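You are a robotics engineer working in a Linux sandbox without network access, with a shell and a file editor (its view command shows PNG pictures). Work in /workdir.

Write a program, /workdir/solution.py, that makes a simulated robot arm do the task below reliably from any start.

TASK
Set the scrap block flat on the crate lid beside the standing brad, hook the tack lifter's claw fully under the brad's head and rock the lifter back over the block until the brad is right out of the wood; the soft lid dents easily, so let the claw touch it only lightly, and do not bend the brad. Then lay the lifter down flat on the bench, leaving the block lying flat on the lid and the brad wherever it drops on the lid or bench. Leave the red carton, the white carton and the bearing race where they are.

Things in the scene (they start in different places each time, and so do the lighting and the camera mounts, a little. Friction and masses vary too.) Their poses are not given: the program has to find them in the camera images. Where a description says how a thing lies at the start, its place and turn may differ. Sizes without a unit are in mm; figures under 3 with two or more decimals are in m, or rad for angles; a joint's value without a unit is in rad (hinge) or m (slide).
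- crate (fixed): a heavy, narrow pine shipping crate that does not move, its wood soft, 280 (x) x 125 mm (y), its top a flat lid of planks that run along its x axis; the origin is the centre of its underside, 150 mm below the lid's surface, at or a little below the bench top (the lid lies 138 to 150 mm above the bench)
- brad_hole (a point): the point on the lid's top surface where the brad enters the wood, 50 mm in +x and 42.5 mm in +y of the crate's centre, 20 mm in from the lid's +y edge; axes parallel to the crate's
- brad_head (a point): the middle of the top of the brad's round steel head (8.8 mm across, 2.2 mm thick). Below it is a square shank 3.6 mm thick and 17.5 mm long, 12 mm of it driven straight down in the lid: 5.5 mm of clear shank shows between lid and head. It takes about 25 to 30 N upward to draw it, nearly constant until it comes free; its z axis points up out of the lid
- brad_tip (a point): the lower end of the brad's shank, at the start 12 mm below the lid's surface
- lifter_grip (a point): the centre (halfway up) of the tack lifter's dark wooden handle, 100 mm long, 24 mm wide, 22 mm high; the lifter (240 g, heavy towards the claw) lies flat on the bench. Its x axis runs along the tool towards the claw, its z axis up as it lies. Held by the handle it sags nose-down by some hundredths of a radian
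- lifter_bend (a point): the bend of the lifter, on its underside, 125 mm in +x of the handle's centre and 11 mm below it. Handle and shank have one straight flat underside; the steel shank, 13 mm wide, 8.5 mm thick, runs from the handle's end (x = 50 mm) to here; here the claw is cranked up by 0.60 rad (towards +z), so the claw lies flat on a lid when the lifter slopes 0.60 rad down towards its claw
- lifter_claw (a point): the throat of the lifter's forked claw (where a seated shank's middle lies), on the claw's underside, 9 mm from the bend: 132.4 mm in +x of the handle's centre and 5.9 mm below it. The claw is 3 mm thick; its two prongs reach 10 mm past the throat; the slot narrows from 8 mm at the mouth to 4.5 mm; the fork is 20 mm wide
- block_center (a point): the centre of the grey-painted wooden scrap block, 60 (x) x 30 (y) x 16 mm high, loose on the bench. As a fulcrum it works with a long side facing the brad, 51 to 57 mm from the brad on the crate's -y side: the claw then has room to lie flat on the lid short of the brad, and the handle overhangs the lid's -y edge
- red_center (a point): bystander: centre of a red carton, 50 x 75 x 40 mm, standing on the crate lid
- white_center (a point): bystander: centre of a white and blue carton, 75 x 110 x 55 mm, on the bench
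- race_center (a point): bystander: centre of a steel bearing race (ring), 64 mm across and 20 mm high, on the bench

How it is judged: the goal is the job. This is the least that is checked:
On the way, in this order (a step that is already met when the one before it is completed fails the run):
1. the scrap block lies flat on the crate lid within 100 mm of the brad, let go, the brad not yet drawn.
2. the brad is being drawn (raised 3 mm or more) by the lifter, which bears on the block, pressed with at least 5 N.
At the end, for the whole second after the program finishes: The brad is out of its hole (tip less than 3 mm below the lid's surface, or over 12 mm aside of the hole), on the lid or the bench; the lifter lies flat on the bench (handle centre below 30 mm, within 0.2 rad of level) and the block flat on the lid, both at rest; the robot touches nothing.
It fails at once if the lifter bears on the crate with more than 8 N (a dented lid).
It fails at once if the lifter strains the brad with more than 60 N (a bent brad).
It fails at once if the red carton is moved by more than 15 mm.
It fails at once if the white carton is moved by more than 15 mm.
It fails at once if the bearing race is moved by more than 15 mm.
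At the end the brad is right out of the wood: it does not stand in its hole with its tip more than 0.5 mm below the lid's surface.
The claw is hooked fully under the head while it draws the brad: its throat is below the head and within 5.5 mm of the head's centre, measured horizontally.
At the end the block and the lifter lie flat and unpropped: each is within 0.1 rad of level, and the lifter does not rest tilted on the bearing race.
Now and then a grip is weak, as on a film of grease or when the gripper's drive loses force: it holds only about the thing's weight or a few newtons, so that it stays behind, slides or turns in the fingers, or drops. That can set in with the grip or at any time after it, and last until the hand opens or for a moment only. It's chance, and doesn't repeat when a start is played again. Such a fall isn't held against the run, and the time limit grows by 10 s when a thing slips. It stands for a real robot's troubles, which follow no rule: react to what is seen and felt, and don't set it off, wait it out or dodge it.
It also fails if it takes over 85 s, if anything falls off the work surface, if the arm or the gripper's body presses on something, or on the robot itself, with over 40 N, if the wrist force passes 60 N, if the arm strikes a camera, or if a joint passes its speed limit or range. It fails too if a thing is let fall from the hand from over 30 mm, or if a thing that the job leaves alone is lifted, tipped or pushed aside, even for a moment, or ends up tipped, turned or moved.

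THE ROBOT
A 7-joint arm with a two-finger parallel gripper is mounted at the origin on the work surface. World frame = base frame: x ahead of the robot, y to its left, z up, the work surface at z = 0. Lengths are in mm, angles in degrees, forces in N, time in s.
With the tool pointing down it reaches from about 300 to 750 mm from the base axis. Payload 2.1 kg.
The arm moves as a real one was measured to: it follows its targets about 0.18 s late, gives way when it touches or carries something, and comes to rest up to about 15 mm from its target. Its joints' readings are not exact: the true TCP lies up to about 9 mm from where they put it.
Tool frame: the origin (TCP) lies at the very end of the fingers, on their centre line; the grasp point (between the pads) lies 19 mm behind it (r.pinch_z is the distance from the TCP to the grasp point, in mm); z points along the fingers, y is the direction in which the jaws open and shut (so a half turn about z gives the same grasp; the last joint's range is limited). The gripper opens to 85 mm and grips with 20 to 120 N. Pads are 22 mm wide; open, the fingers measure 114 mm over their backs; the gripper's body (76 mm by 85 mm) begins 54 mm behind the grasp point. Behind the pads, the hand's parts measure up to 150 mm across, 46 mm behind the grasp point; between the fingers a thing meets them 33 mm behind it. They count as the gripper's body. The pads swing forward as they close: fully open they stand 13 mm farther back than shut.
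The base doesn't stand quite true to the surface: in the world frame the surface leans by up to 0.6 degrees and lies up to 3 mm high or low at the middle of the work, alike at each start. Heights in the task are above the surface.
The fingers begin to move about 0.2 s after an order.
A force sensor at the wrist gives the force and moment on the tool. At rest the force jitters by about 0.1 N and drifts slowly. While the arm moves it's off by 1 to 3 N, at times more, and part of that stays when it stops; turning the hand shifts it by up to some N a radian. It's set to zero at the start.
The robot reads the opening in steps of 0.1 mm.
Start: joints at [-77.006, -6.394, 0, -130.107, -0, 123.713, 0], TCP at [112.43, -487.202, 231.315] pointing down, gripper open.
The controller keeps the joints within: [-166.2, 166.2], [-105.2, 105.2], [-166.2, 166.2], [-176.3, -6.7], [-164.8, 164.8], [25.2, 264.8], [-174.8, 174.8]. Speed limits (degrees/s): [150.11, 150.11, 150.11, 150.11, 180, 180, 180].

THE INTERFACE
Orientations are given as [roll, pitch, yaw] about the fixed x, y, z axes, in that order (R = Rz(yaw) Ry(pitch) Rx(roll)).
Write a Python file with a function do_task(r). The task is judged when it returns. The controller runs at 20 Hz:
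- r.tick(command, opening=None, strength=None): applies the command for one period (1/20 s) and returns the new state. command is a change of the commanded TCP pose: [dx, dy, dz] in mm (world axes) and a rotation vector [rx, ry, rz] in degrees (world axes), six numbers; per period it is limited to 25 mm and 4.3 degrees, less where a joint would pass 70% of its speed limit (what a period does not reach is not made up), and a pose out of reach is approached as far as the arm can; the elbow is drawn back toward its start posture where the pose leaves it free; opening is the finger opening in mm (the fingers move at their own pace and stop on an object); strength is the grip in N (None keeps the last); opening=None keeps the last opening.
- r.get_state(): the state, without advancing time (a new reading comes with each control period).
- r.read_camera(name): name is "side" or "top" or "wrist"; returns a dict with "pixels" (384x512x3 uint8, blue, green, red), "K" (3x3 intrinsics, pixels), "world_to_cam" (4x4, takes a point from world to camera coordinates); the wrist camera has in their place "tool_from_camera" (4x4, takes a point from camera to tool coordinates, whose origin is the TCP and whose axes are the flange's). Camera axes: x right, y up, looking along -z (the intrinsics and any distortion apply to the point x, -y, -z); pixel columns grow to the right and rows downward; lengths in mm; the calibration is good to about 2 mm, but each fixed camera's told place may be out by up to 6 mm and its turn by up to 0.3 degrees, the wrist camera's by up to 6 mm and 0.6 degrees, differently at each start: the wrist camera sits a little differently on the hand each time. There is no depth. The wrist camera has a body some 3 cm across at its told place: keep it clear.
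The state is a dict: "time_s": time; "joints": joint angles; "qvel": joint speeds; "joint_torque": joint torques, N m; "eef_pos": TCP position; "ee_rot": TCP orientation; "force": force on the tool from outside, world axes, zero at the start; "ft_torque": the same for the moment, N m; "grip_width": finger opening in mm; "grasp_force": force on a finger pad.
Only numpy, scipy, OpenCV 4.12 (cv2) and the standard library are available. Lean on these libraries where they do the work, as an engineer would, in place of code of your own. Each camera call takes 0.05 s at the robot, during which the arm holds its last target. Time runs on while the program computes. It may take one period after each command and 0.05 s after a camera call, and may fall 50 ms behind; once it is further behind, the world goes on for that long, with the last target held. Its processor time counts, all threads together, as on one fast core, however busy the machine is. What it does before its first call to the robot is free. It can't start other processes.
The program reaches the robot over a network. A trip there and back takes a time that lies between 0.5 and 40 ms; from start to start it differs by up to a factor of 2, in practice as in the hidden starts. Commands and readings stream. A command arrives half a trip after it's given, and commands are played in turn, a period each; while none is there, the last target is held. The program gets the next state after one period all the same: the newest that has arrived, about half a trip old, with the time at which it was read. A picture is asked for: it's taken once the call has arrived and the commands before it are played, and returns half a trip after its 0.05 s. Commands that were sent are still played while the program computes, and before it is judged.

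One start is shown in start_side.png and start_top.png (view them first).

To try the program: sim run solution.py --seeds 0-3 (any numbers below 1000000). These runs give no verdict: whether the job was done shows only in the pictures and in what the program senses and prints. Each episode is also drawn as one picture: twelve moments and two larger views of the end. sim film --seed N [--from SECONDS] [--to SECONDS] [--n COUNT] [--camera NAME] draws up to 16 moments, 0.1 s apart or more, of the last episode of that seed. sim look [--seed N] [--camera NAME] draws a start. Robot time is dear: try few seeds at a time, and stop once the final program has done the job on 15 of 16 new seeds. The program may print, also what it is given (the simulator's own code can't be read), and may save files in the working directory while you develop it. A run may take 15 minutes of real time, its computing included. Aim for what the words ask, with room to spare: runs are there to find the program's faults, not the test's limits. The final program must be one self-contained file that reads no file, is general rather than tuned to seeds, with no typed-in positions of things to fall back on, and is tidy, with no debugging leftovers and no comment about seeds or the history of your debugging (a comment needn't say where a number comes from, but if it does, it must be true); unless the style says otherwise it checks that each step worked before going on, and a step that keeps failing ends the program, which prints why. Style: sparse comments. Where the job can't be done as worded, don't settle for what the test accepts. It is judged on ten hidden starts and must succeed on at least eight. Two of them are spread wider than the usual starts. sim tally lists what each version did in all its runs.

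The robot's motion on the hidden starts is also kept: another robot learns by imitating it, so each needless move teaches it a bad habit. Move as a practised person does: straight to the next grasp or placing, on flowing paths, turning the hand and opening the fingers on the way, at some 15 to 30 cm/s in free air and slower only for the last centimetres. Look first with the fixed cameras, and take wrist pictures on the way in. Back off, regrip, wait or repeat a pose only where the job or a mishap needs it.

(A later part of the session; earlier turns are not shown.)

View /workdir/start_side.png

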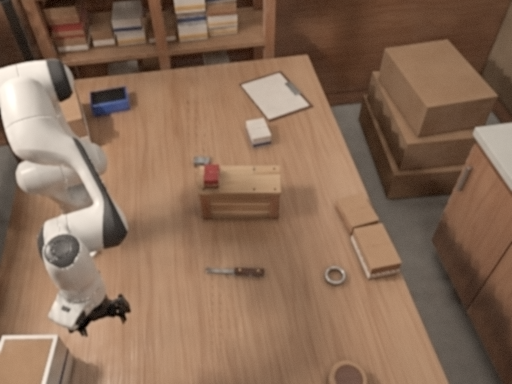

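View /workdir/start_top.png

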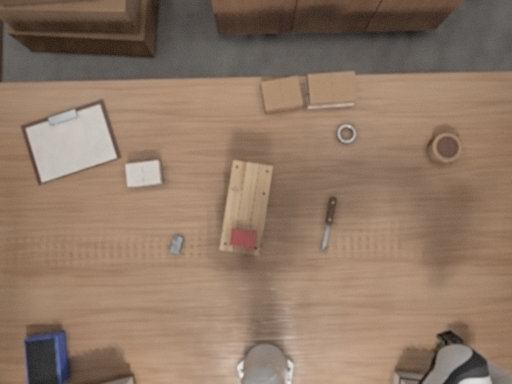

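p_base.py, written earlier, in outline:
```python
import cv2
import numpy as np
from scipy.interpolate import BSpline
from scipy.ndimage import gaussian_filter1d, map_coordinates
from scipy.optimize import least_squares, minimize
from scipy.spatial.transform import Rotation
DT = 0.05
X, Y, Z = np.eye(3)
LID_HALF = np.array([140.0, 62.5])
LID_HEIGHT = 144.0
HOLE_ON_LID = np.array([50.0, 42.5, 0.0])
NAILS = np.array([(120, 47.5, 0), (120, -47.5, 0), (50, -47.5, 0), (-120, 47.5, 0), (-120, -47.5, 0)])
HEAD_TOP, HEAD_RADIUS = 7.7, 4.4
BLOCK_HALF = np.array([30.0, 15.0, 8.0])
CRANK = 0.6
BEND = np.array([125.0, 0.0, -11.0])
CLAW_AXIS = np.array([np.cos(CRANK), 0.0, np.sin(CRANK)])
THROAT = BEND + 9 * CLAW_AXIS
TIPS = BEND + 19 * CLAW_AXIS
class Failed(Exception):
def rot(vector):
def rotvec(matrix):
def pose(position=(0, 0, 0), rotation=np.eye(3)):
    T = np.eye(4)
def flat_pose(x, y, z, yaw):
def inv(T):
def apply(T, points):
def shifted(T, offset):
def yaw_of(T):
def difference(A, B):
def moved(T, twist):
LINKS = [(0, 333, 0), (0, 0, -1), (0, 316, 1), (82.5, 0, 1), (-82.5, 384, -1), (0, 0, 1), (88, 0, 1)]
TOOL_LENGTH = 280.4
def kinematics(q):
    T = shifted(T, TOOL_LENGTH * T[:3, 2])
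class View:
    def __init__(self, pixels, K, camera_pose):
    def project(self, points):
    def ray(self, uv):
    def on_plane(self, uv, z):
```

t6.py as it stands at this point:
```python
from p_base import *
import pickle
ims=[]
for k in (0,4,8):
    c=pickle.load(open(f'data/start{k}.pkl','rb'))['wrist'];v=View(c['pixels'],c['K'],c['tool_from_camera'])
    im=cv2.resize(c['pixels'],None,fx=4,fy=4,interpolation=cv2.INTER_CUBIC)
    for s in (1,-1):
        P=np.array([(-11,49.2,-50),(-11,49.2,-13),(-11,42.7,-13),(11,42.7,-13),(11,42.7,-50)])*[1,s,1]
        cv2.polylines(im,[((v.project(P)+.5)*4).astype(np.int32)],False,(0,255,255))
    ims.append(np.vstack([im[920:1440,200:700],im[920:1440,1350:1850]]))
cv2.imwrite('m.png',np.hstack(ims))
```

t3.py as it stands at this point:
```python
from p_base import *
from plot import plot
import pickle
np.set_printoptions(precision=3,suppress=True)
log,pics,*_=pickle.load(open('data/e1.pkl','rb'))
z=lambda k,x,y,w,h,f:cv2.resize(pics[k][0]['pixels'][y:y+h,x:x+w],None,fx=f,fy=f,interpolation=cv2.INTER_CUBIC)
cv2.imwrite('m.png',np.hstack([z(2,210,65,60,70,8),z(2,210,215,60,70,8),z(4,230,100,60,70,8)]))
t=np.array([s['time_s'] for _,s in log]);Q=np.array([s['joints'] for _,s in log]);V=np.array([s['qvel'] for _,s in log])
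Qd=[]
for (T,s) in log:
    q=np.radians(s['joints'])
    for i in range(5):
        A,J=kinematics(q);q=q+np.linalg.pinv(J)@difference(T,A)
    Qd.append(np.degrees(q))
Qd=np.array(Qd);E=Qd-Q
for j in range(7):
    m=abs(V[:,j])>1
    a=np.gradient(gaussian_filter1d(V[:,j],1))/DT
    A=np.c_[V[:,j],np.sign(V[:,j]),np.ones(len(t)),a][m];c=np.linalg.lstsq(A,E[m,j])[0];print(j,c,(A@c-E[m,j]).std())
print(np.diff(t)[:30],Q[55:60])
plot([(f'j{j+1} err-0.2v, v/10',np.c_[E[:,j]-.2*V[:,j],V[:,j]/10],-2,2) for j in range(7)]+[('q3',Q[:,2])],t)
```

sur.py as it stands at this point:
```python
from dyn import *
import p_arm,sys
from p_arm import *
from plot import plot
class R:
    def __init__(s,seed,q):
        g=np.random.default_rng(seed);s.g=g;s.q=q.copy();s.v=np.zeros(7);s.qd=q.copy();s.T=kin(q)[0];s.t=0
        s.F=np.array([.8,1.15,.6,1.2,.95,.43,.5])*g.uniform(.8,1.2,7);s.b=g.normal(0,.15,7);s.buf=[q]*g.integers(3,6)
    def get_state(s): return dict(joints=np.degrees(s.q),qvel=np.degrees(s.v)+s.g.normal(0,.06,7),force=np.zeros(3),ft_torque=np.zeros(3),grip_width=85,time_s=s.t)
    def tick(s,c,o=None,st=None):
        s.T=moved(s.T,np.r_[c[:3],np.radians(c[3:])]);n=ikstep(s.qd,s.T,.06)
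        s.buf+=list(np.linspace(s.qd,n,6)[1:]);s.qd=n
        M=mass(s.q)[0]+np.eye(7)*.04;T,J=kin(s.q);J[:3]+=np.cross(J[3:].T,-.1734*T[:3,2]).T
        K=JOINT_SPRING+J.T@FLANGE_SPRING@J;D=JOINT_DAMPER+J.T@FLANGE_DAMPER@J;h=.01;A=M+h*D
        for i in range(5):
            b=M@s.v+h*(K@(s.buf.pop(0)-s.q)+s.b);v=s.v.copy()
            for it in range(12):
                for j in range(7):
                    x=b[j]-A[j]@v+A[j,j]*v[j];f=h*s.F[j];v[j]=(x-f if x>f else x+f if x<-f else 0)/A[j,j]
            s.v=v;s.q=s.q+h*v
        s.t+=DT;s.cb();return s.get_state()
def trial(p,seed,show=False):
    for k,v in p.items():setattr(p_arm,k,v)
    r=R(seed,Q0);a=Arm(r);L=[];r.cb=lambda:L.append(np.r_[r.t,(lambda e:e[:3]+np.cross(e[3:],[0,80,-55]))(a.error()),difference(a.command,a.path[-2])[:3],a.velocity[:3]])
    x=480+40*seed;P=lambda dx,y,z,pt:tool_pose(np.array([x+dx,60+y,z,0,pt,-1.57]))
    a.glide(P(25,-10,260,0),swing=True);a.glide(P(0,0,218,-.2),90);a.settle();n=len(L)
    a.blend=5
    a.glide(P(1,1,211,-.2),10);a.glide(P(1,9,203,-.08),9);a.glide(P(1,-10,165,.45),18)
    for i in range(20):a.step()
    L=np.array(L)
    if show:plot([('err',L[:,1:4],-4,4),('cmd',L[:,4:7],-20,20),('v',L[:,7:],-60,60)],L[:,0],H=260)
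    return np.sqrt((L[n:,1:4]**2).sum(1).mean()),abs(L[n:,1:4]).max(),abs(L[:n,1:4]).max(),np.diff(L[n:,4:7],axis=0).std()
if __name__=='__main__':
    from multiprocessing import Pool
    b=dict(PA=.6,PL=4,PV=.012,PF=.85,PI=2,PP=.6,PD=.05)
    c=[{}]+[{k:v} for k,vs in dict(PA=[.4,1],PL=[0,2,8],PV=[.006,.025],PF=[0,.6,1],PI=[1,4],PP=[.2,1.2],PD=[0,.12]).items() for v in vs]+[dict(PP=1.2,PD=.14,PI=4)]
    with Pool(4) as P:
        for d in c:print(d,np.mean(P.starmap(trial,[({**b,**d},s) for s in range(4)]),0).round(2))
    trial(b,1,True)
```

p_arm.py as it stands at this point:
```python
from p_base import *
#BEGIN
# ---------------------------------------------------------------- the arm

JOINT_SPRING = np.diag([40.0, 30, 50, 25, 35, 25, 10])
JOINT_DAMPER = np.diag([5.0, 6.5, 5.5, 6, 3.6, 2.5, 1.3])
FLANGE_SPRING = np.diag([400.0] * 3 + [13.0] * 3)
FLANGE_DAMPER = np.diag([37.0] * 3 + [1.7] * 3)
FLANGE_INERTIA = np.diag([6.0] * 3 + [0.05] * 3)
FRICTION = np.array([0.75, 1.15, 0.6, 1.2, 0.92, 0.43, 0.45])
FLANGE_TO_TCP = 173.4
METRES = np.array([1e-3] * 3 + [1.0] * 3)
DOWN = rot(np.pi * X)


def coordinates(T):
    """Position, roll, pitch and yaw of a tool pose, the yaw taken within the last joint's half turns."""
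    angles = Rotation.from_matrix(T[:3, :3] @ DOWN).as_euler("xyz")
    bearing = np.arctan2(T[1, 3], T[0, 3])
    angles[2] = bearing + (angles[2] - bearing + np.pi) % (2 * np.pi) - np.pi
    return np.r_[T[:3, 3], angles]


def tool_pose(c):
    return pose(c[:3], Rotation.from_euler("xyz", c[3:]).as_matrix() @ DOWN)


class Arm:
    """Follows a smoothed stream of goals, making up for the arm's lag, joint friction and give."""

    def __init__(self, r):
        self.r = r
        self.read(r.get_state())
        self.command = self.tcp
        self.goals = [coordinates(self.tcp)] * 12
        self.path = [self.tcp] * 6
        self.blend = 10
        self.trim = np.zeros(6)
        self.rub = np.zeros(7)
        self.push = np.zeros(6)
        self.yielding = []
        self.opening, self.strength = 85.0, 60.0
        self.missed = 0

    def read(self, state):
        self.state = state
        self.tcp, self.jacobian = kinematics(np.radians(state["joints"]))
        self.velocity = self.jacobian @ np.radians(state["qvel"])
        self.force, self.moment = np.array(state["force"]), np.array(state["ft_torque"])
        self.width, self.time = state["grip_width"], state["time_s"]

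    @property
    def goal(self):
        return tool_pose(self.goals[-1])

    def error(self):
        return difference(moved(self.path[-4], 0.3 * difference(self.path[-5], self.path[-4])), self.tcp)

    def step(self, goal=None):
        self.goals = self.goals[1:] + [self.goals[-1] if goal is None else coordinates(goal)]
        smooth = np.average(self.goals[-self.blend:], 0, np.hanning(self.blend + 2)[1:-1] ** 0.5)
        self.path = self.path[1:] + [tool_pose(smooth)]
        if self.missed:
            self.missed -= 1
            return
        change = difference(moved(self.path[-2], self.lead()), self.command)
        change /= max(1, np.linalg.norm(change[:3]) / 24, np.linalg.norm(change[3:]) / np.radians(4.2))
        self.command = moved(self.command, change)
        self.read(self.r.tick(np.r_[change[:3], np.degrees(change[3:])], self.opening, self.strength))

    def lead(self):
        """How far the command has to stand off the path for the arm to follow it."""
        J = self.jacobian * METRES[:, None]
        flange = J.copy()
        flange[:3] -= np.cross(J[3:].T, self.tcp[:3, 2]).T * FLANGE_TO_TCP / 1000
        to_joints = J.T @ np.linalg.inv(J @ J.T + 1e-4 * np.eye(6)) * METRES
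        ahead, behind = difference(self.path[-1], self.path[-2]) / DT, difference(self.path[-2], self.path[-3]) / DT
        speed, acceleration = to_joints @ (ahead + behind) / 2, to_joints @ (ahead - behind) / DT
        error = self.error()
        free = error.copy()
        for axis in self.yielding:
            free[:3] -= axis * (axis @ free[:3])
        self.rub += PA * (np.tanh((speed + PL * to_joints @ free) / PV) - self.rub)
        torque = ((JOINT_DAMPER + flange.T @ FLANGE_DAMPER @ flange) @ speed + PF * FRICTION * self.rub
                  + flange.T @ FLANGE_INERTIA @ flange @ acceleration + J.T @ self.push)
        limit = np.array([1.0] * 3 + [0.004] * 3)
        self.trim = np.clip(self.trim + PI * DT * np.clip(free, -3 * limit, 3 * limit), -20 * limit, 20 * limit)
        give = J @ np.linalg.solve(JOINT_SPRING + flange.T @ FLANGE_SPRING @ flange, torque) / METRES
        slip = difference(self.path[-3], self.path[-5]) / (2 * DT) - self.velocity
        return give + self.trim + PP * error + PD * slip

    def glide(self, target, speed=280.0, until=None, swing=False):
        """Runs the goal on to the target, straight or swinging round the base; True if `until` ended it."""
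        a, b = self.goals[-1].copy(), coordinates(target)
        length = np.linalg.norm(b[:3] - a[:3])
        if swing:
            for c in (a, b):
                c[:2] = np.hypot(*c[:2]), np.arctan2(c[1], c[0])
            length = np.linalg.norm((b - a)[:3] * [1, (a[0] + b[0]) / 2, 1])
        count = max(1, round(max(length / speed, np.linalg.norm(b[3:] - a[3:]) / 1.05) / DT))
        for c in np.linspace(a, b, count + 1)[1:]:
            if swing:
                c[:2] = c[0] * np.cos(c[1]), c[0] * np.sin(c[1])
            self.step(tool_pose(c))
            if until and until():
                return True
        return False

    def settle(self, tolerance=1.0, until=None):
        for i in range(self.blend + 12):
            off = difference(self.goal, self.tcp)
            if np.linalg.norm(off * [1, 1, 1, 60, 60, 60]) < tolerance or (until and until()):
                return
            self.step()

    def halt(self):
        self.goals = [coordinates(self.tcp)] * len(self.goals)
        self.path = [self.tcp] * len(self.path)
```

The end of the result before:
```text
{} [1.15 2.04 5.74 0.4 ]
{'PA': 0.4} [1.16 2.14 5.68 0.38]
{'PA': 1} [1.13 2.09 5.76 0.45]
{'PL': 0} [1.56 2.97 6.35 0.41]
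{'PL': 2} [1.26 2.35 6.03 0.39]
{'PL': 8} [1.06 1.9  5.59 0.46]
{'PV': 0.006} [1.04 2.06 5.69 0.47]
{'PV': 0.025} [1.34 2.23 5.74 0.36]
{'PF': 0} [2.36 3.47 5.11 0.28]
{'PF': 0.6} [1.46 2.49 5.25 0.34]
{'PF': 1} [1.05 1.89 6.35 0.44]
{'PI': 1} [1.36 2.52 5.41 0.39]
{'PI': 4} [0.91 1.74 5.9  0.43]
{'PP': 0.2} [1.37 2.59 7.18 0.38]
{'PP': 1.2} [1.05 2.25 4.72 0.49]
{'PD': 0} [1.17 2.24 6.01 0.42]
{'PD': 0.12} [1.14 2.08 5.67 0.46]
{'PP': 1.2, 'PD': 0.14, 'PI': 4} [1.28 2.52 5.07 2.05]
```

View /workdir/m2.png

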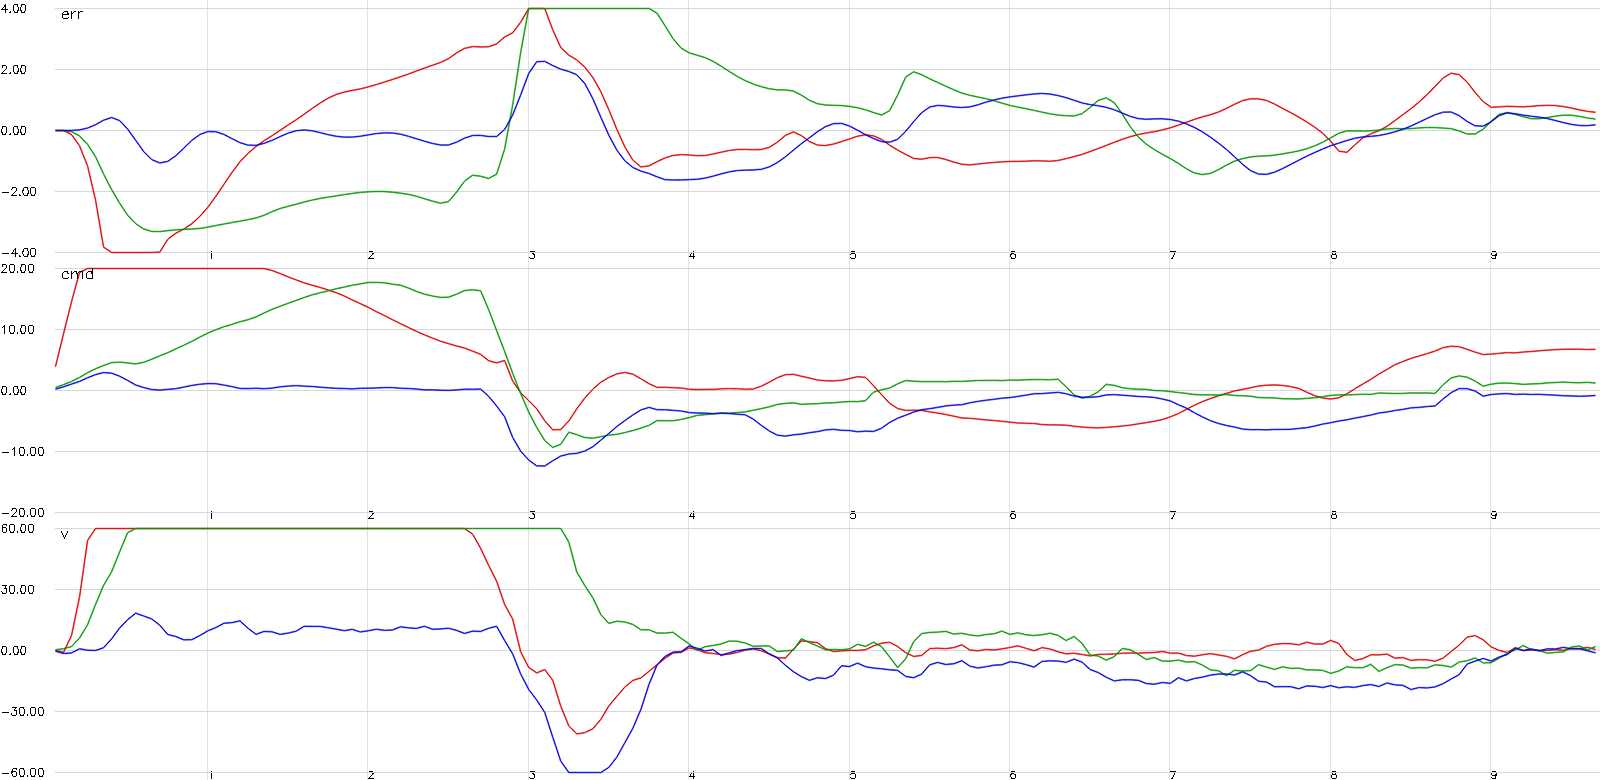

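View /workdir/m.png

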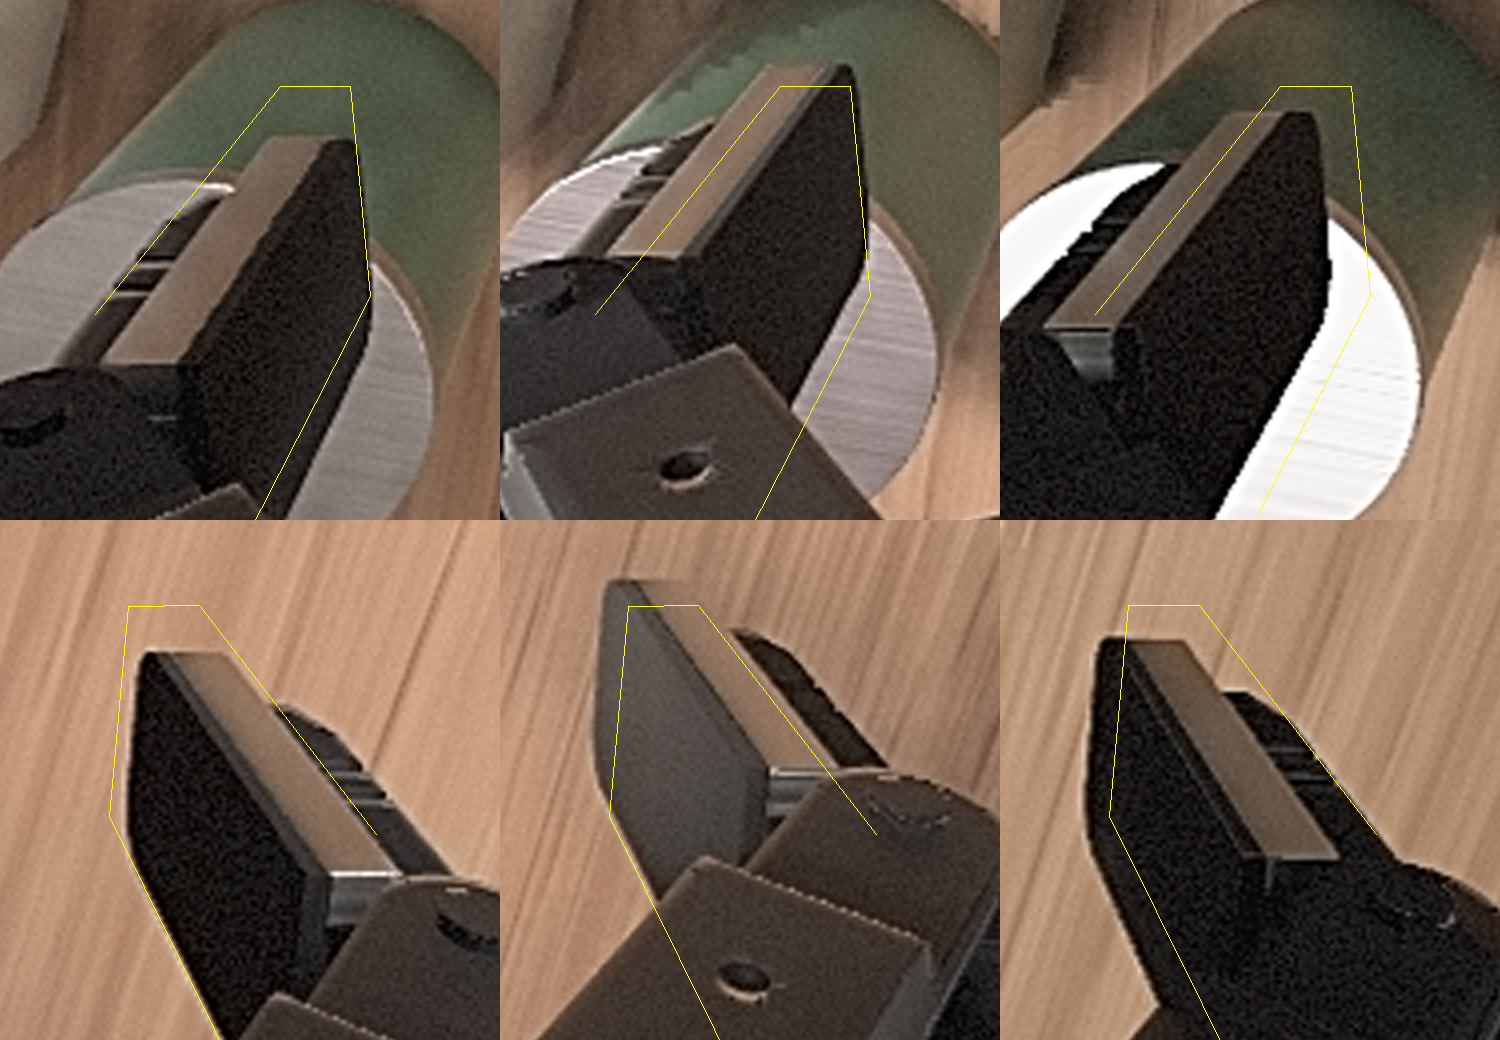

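```bash
cd /workdir; cat > p_fit.py <<'E'
from p_base import *
#BEGIN
# ---------------------------------------------------------------- outlines in wrist pictures

GREY, DARK, BRIGHT = range(3)


def edges(corners, kind, spacing=1.5):
    """Rows of point, tangent and kind along a line that has the thing on its left, as the camera sees it."""
    rows = []
    corners = np.array(corners, float)
    for a, b in zip(corners, corners[1:]):
        length = np.linalg.norm(b - a)
        count = max(1, int(length / spacing))
        rows += [np.r_[a + (b - a) * (i + 1) / (count + 1), (b - a) / length, kind] for i in range(count)]
    return np.array(rows)


def circle(centre, radius, kind, count=20):
    angles = np.linspace(0, 2 * np.pi, count, endpoint=False)
    c, s, zero = np.cos(angles), np.sin(angles), np.zeros(count)
    return np.c_[centre + radius * np.c_[c, s, zero], -s, c, zero, zero + kind]


def on_claw(along, across):
    return BEND + along * CLAW_AXIS + across * Y + 3 * np.cross(CLAW_AXIS, Y)


FORK = [(8, -7.8), (18.3, -9.9), (19.2, -4.3), (7.2, -2.2), (7.2, 2.2), (19.2, 4.3), (18.3, 9.9), (8, 7.8)]
LIFTER_OUTLINE = np.vstack([edges([(68, -6.5, -2.5), (120, -6.5, -2.5)], GREY, 3),
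                            edges([(120, 6.5, -2.5), (68, 6.5, -2.5)], GREY, 3),
                            edges([on_claw(*p) for p in FORK], GREY, 1.2),
                            circle((28, 0, 11.3), 3.2, BRIGHT), circle((-28, 0, 11.3), 3.2, BRIGHT)])
HEAD_OUTLINE = circle(HOLE_ON_LID + HEAD_TOP * Z, HEAD_RADIUS, GREY, 32)
NAIL_OUTLINE = np.vstack([circle(nail + 0.3 * Z, 4.0, DARK) for nail in NAILS[:3]])


def pad_outline(width):
    pad = np.array([(-11, 4, -13.3), (-11, 0.7, -13.3), (-10, 0, -13.3), (9, 0, -13.3), (11, 0, -16), (11, 0, -36)])
    pad[:, 1] += width / 2
    return np.vstack([edges(pad[::-1], DARK, 0.8), edges(pad * [1, -1, 1], DARK, 0.8)])


def block_outline(view, block):
    corners = BLOCK_HALF * np.array([(i, j, k) for i in (-1, 1) for j in (-1, 1) for k in (-1, 1)])
    hull = cv2.convexHull(view.project(apply(block, corners)).astype(np.float32), clockwise=True, returnPoints=False)
    return edges(corners[np.r_[hull[:, 0], hull[0]]], GREY, 2.5)


class OutlineFit:
    """Fits the pose of an outline to a picture; `spread` is the doubt in the guess, along and about its own axes."""

    def __init__(self, view, outline, guess, spread, reach, pivot=(0, 0, 0)):
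        self.view, self.outline = view, outline
        colours = cv2.GaussianBlur(view.pixels.astype(np.float32), (0, 0), 0.7)
        self.light = cv2.cvtColor(colours, cv2.COLOR_BGR2GRAY)
        self.warm = 2 * (colours[..., 2] - colours[..., 0]) / (colours[..., 2] + colours[..., 0] + 16)

        def posed(p):
            return guess @ pose(pivot + p[:3] * spread[:3], rot(p[3:] * spread[3:])) @ pose(-np.array(pivot))

        p = np.zeros(6)
        shift = self.search(guess, reach)
        for span in (5.0, 2.5, 1.5):
            uv, normals = self.place(posed(p))
            found, seen = self.nearest_edges(uv + shift, normals, span)
            shift = 0

            def residuals(p):
                off = ((view.project(apply(posed(p), outline[:, :3])) - found) * normals).sum(1) * seen
                return np.r_[off / (1 + off ** 2) ** 0.25, p]

            result = least_squares(residuals, p, method="lm", ftol=1e-3, max_nfev=70)
            p = result.x
        self.pose = posed(p)
        self.matched = seen & (abs(result.fun[:-6]) < 0.9)
        self.in_view = self.inside(uv)
        self.quality = self.matched.sum() / max(self.in_view.sum(), 0.5 * len(outline))

    def inside(self, uv):
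        return np.all((uv > 2) & (uv < np.array(self.light.shape[::-1]) - 3), axis=-1)

    def place(self, T):
        uv = self.view.project(apply(T, self.outline[:, :3]))
        tangents = self.view.project(apply(T, self.outline[:, :3] + 0.1 * self.outline[:, 3:6])) - uv
        return uv, np.c_[-tangents[:, 1], tangents[:, 0]] / (np.linalg.norm(tangents, axis=1, keepdims=True) + 1e-9)

    def response(self, uv, normals):
        def both_sides(image):
            return [cv2.remap(image, (uv + s * normals[:, None]).astype(np.float32), None, cv2.INTER_LINEAR,
                              borderMode=cv2.BORDER_REPLICATE) for s in (1, -1)]

        outer, inner = both_sides(self.light)
        brighter = (outer - inner) / (outer + inner + 60)
        kind = self.outline[:, 6:]
        return np.where(kind == GREY, np.subtract(*both_sides(self.warm)), np.where(kind == DARK, brighter, -brighter))

    def search(self, T, reach):
        uv, normals = self.place(T)
        shifts = np.mgrid[-reach:reach + 1:2, -reach:reach + 1:2].reshape(2, -1).T
        uv, normals = uv.astype(np.float32), normals.astype(np.float32)
        return shifts[np.clip(self.response(uv[:, None] + shifts.astype(np.float32), 2.5 * normals), -0.1, 0.3).sum(0).argmax()]

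    def nearest_edges(self, uv, normals, span):
        offsets = np.arange(-span, span + 0.01, 0.125)
        response = self.response(uv[:, None] + offsets[:, None] * normals[:, None], normals)
        best = offsets[gaussian_filter1d(response, 3, axis=1).argmax(1)]
        return uv + best[:, None] * normals, (response.max(1) > 0.05) & (abs(best) < span) & self.inside(uv)


def calibrate_mount(picture, width):
    """The wrist camera's true pose on the hand, from where it sees the open pads."""
    told = np.array(picture["tool_from_camera"])
    fit = OutlineFit(View(picture["pixels"], picture["K"], told), pad_outline(width), pose(),
                     [3, 3, 3, 0.004, 0.004, 0.004], 26, told[:3, 3])
    if fit.quality < 0.5:
        raise Failed("the wrist camera does not see the fingers")
    return inv(fit.pose) @ told
E
cat > viz.py <<'E'
from p_fit import *
def draw(f,size=500,sel=None):
    uv,n=f.place(f.pose);u=uv[f.in_view] if sel is None else uv[sel]
    if len(u)==0:u=np.array([[0,0],[512,384]])
    c=(u.min(0)+u.max(0))/2;w=np.ptp(u,axis=0).max()+24;s=size/w
    M=np.array([[s,0,size/2-s*c[0]],[0,s,size/2-s*c[1]]])
    im=cv2.warpAffine(f.view.pixels,M,(size,size),flags=cv2.INTER_CUBIC)
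    for p,m in zip(uv,f.matched):cv2.circle(im,tuple(int(x) for x in np.clip((p*s+M[:,2])*16,-1e5,1e5)),20,(0,255,0) if m else (0,0,255),-1,cv2.LINE_AA,4)
    cv2.putText(im,'%.2f'%f.quality,(5,15),0,.5,(0,255,255))
    return im
def sheet(ims,n,fn='m.png'):
    ims=ims+[ims[0]*0]*(-len(ims)%n);cv2.imwrite(fn,np.vstack([np.hstack(ims[i:i+n]) for i in range(0,len(ims),n)]))
def six(T):return np.r_[T[:3,3],Rotation.from_matrix(T[:3,:3]).as_euler('xyz',degrees=True)]
np.set_printoptions(precision=2,suppress=True,linewidth=170)
E
cat > t7.py <<'E'
from viz import *
import pickle,time
ims=[];o=[]
for k in range(16):
    c=pickle.load(open(f'data/start{k}.pkl','rb'))['wrist'];told=c['tool_from_camera'];t=time.time()
    f=OutlineFit(View(c['pixels'],c['K'],told),pad_outline(85.4),pose(),[3,3,3,.004,.004,.004],26,told[:3,3])
    o.append(difference(inv(f.pose)@told,told)*[1,1,1,57,57,57]);print(k,o[-1],round(f.quality,2),round(time.time()-t,3))
    if k==4:ims.append(draw(f))
print(np.mean(o,0))
log,pics,b,l,C=pickle.load(open('data/e1.pkl','rb'))
M=calibrate_mount(pics[0][0],85.4)
V=[View(c['pixels'],c['K'],kinematics(np.radians(s['joints']))[0]@M) for c,s in pics]
print(six(l),six(C),six(b))
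for k in (1,2):
    f=OutlineFit(V[k],LIFTER_OUTLINE,l,[8,8,5,.01,.01,.06],30,(70,0,0));l=f.pose;print(six(l),f.quality)
ims+=[draw(f),draw(f,sel=slice(34,75))]
for k in range(3,11):
    f=OutlineFit(V[k],np.vstack([HEAD_OUTLINE,NAIL_OUTLINE]),C,[8,8,6,.01,.01,.03],30);print(six(f.pose@pose(HOLE_ON_LID)),f.quality)
    if k in(3,4):ims.append(draw(f))
for k in (11,12):
    f=OutlineFit(V[k],block_outline(V[k],b),b,[8,8,5,.01,.01,.06],30);b=f.pose;print(six(b),f.quality)
ims.append(draw(f));sheet(ims,3)
E
python3 t7.py
python3 - <<'E'
s=open('sur.py').read()
s=s.replace("PA=.6,PL=4,PV=.012,PF=.85,PI=2,PP=.6,PD=.05","PA=.7,PL=10,PV=.008,PF=.9,PI=4,PP=.8,PD=.05").replace("dict(PA=[.4,1],PL=[0,2,8],PV=[.006,.025],PF=[0,.6,1],PI=[1,4],PP=[.2,1.2],PD=[0,.12])","dict(PL=[5,20],PV=[.004],PF=[1.1],PI=[6,8],PP=[.5,1.1],PD=[.02,.08])").replace("+[dict(PP=1.2,PD=.14,PI=4)]","").replace("integers(3,6)","integers(5,8)")
open('sur.py','w').write(s)
E
OMP_NUM_THREADS=1 python3 sur.py
```

View /workdir/m.png

```text
0 [-1.69  1.26  1.88  0.24 -0.01  0.24] 0.89 0.026
1 [-1.07 -4.75  0.84  0.15 -0.    0.07] 0.89 0.025
2 [-3.08 -0.24 -0.67 -0.16 -0.02 -0.18] 0.89 0.021
3 [ 1.86 -0.64  2.78  0.11  0.01  0.11] 0.89 0.021
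4 [ 2.27 -0.54 -3.81  0.01  0.07 -0.09] 0.68 0.024
5 [ 5.31  0.49 -2.42 -0.13  0.09 -0.21] 0.89 0.024
6 [-1.25 -0.12  0.97  0.05 -0.01 -0.03] 0.46 0.022
7 [ 1.27 -2.43  1.6   0.1   0.02  0.11] 0.89 0.022
8 [ 0.09 -3.01  1.46 -0.19 -0.01 -0.35] 0.89 0.023
9 [ 1.21  1.43  1.51 -0.04  0.02 -0.04] 0.89 0.023
10 [-2.14 -4.36 -2.76  0.19  0.01  0.1 ] 0.89 0.025
11 [-3.21  0.57 -1.77 -0.19 -0.01 -0.19] 0.89 0.022
12 [ 3.38 -1.17  3.77  0.02  0.02 -0.11] 0.81 0.02
13 [ 1.04  1.94  2.63 -0.13  0.04 -0.13] 0.89 0.021
14 [-1.13  0.39  1.12  0.02  0.02  0.02] 0.89 0.021
15 [-3.43 -3.49 -4.81  0.19 -0.05  0.07] 0.51 0.024
[-0.04 -0.92  0.15  0.01  0.01 -0.04]
[ 593.27 -182.79   11.      0.      0.   -174.29] [521.33 125.98 144.     0.     0.   -14.  ] [548.44 345.5    8.     0.     0.   -12.78]
[ 586.11 -193.66   11.68    0.13    0.24 -174.05] 0.7933884297520661
[ 586.03 -191.7    13.54    0.24    0.66 -174.02] 0.8514851485148515
[578.56 148.32 144.71  -0.16  -0.48 -13.37] 0.8043478260869565
[578.63 149.62 143.99  -0.32  -0.32 -13.39] 0.5652173913043478
[578.39 149.39 144.49  -0.01  -0.67 -13.17] 0.75
[578.52 149.56 144.37  -0.03  -0.14 -13.37] 0.5978260869565217
[579.12 149.75 143.86  -0.48  -0.27 -13.5 ] 0.5543478260869565
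[578.69 149.67 144.08  -0.29  -0.34 -13.37] 0.5978260869565217
[578.47 149.41 144.52  -0.11  -0.62 -13.22] 0.6630434782608695
[578.56 149.58 144.33  -0.05  -0.35 -13.28] 0.5434782608695652
[548.51 339.25  10.78  -0.58  -0.02 -13.48] 0.75
[547.5  342.03  12.22  -0.96   0.07 -13.15] 0.9404761904761905
{} [1.71 3.93 3.37 1.1 ]
{'PL': 5} [1.21 2.6  3.49 0.76]
{'PL': 20} [2.19 5.06 3.71 1.62]
{'PV': 0.004} [1.91 4.26 3.31 1.32]
{'PF': 1.1} [2.2  5.19 4.5  1.67]
{'PI': 6} [2.12 4.96 3.49 1.39]
{'PI': 8} [2.7  5.53 3.57 1.68]
{'PP': 0.5} [1.18 2.64 3.48 0.74]
{'PP': 1.1} [2.72 6.05 3.5  1.73]
{'PD': 0.02} [2.43 5.41 3.4  1.36]
{'PD': 0.08} [1.4  3.28 3.47 1.07]
```

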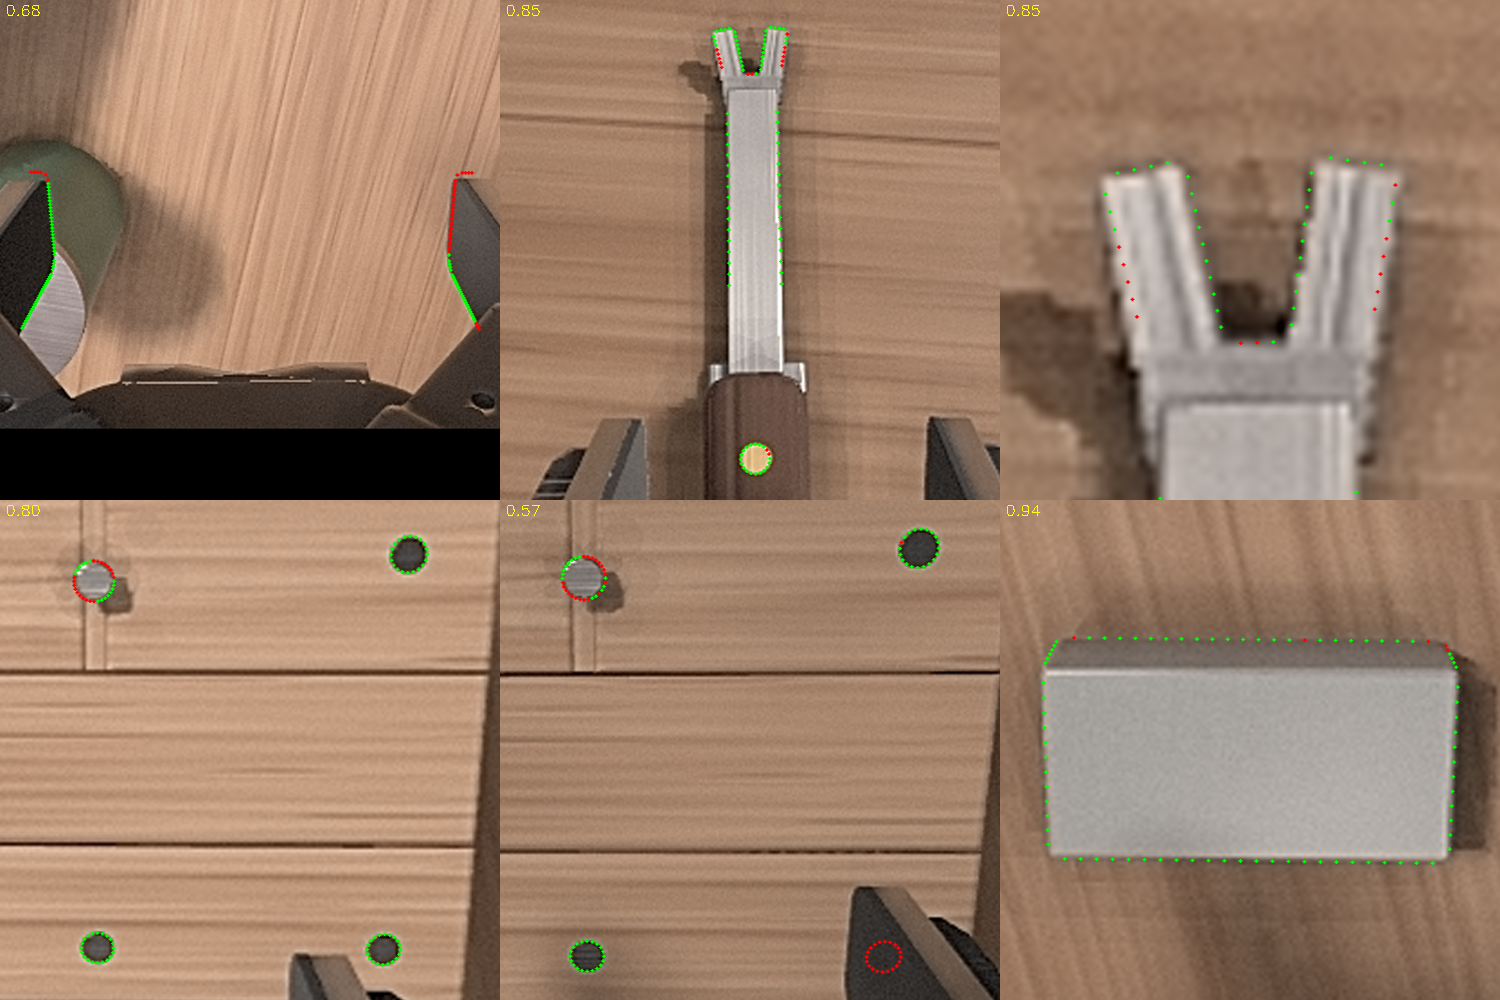

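```bash
cd /workdir; python3 - <<'E'
s=open('p_fit.py').read()
s=s.replace("""        self.warm = 2 * (colours[..., 2] - colours[..., 0]) / (colours[..., 2] + colours[..., 0] + 16)""",
"""        self.warm = (colours[..., 2] - colours[..., 0]) / (cv2.GaussianBlur(self.light, (0, 0), 1.2) + 8)""")
s=s.replace("""        return np.where(kind == GREY, np.subtract(*both_sides(self.warm)), np.where(kind == DARK, brighter, -brighter))""",
"""        warmer = np.subtract(*both_sides(self.warm))
        return np.where(kind == GREY, warmer * (1 + 8 * abs(brighter)), np.where(kind == DARK, brighter, -brighter))""")
s=s.replace("for span in (5.0, 2.5, 1.5)","for span in (6.0, 4.0, 2.5, 1.5)").replace("(8, -7.8), (18.3, -9.9)","(8, -8.4), (18.3, -10.1)").replace("(18.3, 9.9), (8, 7.8)","(18.3, 10.1), (8, 8.4)")
s=s.replace("""    return np.vstack([edges(pad[::-1], DARK, 0.8), edges(pad * [1, -1, 1], DARK, 0.8)])""",
"""    return np.vstack([edges(line, DARK, spacing) for part, spacing in ((pad[:2], 0.2), (pad[1:], 1.0))
                      for line in (part[::-1], part * [1, -1, 1])])""").replace("(-11, 4, -13.3), (-11, 0.7, -13.3)","(-11, 2.8, -13.3), (-11, 0.7, -13.3)")
open('p_fit.py','w').write(s)
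s=open('p_arm.py').read()
s=s.replace("""        slip = difference(self.path[-3], self.path[-5]) / (2 * DT) - self.velocity
""","").replace("""        error = self.error()
        free = error.copy()
""","""        error = self.error()
        slip = (difference(self.path[-4], self.path[-5]) * 0.8 + difference(self.path[-3], self.path[-4]) * 0.2) / DT - self.velocity
        free = error + PT * slip
""").replace("PI * DT * np.clip","PI * DT / (1 + np.linalg.norm(ahead[:3]) / 100) * np.clip")
open('p_arm.py','w').write(s)
s=open('sur.py').read()
s=s[:s.index("    b=dict(")]+'''    b=dict(PA=.8,PL=6,PV=.008,PF=.9,PI=3.5,PP=.4,PD=.06,PT=.08);g=np.random.default_rng(0);best=9
    with Pool(4) as P:
        for i in range(70):
            d={k:round(v*np.exp(g.normal(0,.2*(i>0))),4) for k,v in b.items()};d['PA']=min(d['PA'],1)
            m=np.mean(P.starmap(trial,[(d,s) for s in range(4)]),0);c=m[0]+.3*m[1]+.5*m[3]
            if c<best:best=c;b=d;print({k:float(v) for k,v in d.items()},m.round(2))
    trial(b,1,True)
'''
open('sur.py','w').write(s)
E
python3 t7.py; OMP_NUM_THREADS=1 python3 sur.py
```

View /workdir/m.png

```text
0 [-1.68  1.25  1.88  0.23 -0.01  0.22] 0.77 0.036
1 [-1.06 -4.76  0.81  0.15 -0.01  0.07] 0.77 0.035
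2 [-3.08 -0.24 -0.64 -0.16 -0.02 -0.18] 0.78 0.033
3 [ 1.86 -0.66  2.78  0.09  0.01  0.1 ] 0.77 0.028
4 [ 2.34 -0.76 -4.68  0.15  0.06  0.19] 0.77 0.036
5 [ 5.32  0.5  -2.44 -0.12  0.08 -0.21] 0.77 0.037
6 [-0.14  0.63  4.15 -0.27 -0.05 -0.44] 0.67 0.031
7 [ 1.28 -2.43  1.58  0.09  0.01  0.1 ] 0.77 0.035
8 [ 0.1  -3.04  1.45 -0.19 -0.01 -0.33] 0.77 0.034
9 [ 1.21  1.41  1.48 -0.05  0.01 -0.05] 0.77 0.034
10 [-2.12 -4.42 -2.83  0.16  0.    0.1 ] 0.78 0.036
11 [-3.21  0.58 -1.77 -0.19 -0.02 -0.18] 0.78 0.032
12 [ 3.4  -1.22  3.72  0.01  0.01 -0.09] 0.7 0.028
13 [ 1.06  1.93  2.64 -0.12  0.04 -0.11] 0.77 0.028
14 [-1.1   0.39  1.09  0.02  0.01  0.02] 0.77 0.035
15 [-3.46 -3.49 -4.49  0.23 -0.06  0.11] 0.51 0.029
[ 0.05 -0.89  0.3   0.    0.   -0.04]
[ 593.27 -182.79   11.      0.      0.   -174.29] [521.33 125.98 144.     0.     0.   -14.  ] [548.44 345.5    8.     0.     0.   -12.78]
[ 589.42 -193.05   19.06    0.15    0.06 -174.07] 0.8512396694214877
[ 586.03 -191.71   13.35    0.31    0.62 -174.  ] 0.9801980198019802
[578.57 148.39 144.59  -0.27  -0.44 -13.4 ] 0.8586956521739131
[578.6  149.59 144.    -0.25  -0.28 -13.36] 0.6086956521739131
[578.56 149.44 144.08  -0.31  -0.56 -13.28] 0.7717391304347826
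[578.51 149.55 144.37  -0.01  -0.1  -13.36] 0.5978260869565217
[578.97 149.71 144.1   -0.25  -0.26 -13.4 ] 0.5217391304347826
[578.66 149.63 144.14  -0.19  -0.23 -13.35] 0.5434782608695652
[578.57 149.44 144.26  -0.28  -0.54 -13.28] 0.7282608695652174
[578.58 149.63 144.21  -0.18  -0.36 -13.3 ] 0.6195652173913043
[548.52 339.08   9.71  -0.53  -0.06 -14.29] 0.6785714285714286
[547.58 342.03  11.82  -0.69  -0.09 -12.83] 0.9642857142857143
{'PA': 0.8, 'PL': 6.0, 'PV': 0.008, 'PF': 0.9, 'PI': 3.5, 'PP': 0.4, 'PD': 0.06, 'PT': 0.08} [0.98 2.28 3.08 0.94]
{'PA': 0.695, 'PL': 4.6584, 'PV': 0.0071, 'PF': 0.9075, 'PI': 2.1985, 'PP': 0.3829, 'PD': 0.0468, 'PT': 0.0691} [1.04 2.2  3.31 0.69]
{'PA': 0.7701, 'PL': 4.3892, 'PV': 0.0064, 'PF': 0.8656, 'PI': 3.1616, 'PP': 0.3791, 'PD': 0.0476, 'PT': 0.0513} [0.99 2.27 3.18 0.66]
{'PA': 0.6968, 'PL': 5.7617, 'PV': 0.0078, 'PF': 0.8396, 'PI': 2.8767, 'PP': 0.3101, 'PD': 0.0414, 'PT': 0.0382} [1.06 2.11 3.2  0.59]
{'PA': 0.653, 'PL': 4.5131, 'PV': 0.0081, 'PF': 0.8331, 'PI': 3.5605, 'PP': 0.2579, 'PD': 0.0486, 'PT': 0.0453} [1.01 2.07 3.3  0.54]
{'PA': 0.7001, 'PL': 4.0375, 'PV': 0.0065, 'PF': 0.8849, 'PI': 4.3119, 'PP': 0.2521, 'PD': 0.0528, 'PT': 0.042} [0.92 2.15 3.48 0.61]
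{'PA': 0.6469, 'PL': 3.3863, 'PV': 0.0087, 'PF': 0.8761, 'PI': 4.0064, 'PP': 0.2634, 'PD': 0.0625, 'PT': 0.0512} [0.94 1.99 3.46 0.54]
{'PA': 0.5551, 'PL': 3.9828, 'PV': 0.0094, 'PF': 0.8096, 'PI': 4.6401, 'PP': 0.3462, 'PD': 0.0502, 'PT': 0.0454} [0.96 1.95 3.17 0.5 ]
{'PA': 0.5326, 'PL': 3.5459, 'PV': 0.0105, 'PF': 0.8241, 'PI': 6.3825, 'PP': 0.2781, 'PD': 0.054, 'PT': 0.0496} [0.95 1.94 3.59 0.52]
{'PA': 0.4932, 'PL': 3.66, 'PV': 0.0106, 'PF': 1.027, 'PI': 5.985, 'PP': 0.1536, 'PD': 0.0464, 'PT': 0.0515} [0.93 1.77 4.16 0.57]
{'PA': 0.5282, 'PL': 3.1433, 'PV': 0.0091, 'PF': 0.9794, 'PI': 6.9385, 'PP': 0.1387, 'PD': 0.0669, 'PT': 0.0546} [0.89 1.78 3.9  0.59]
```

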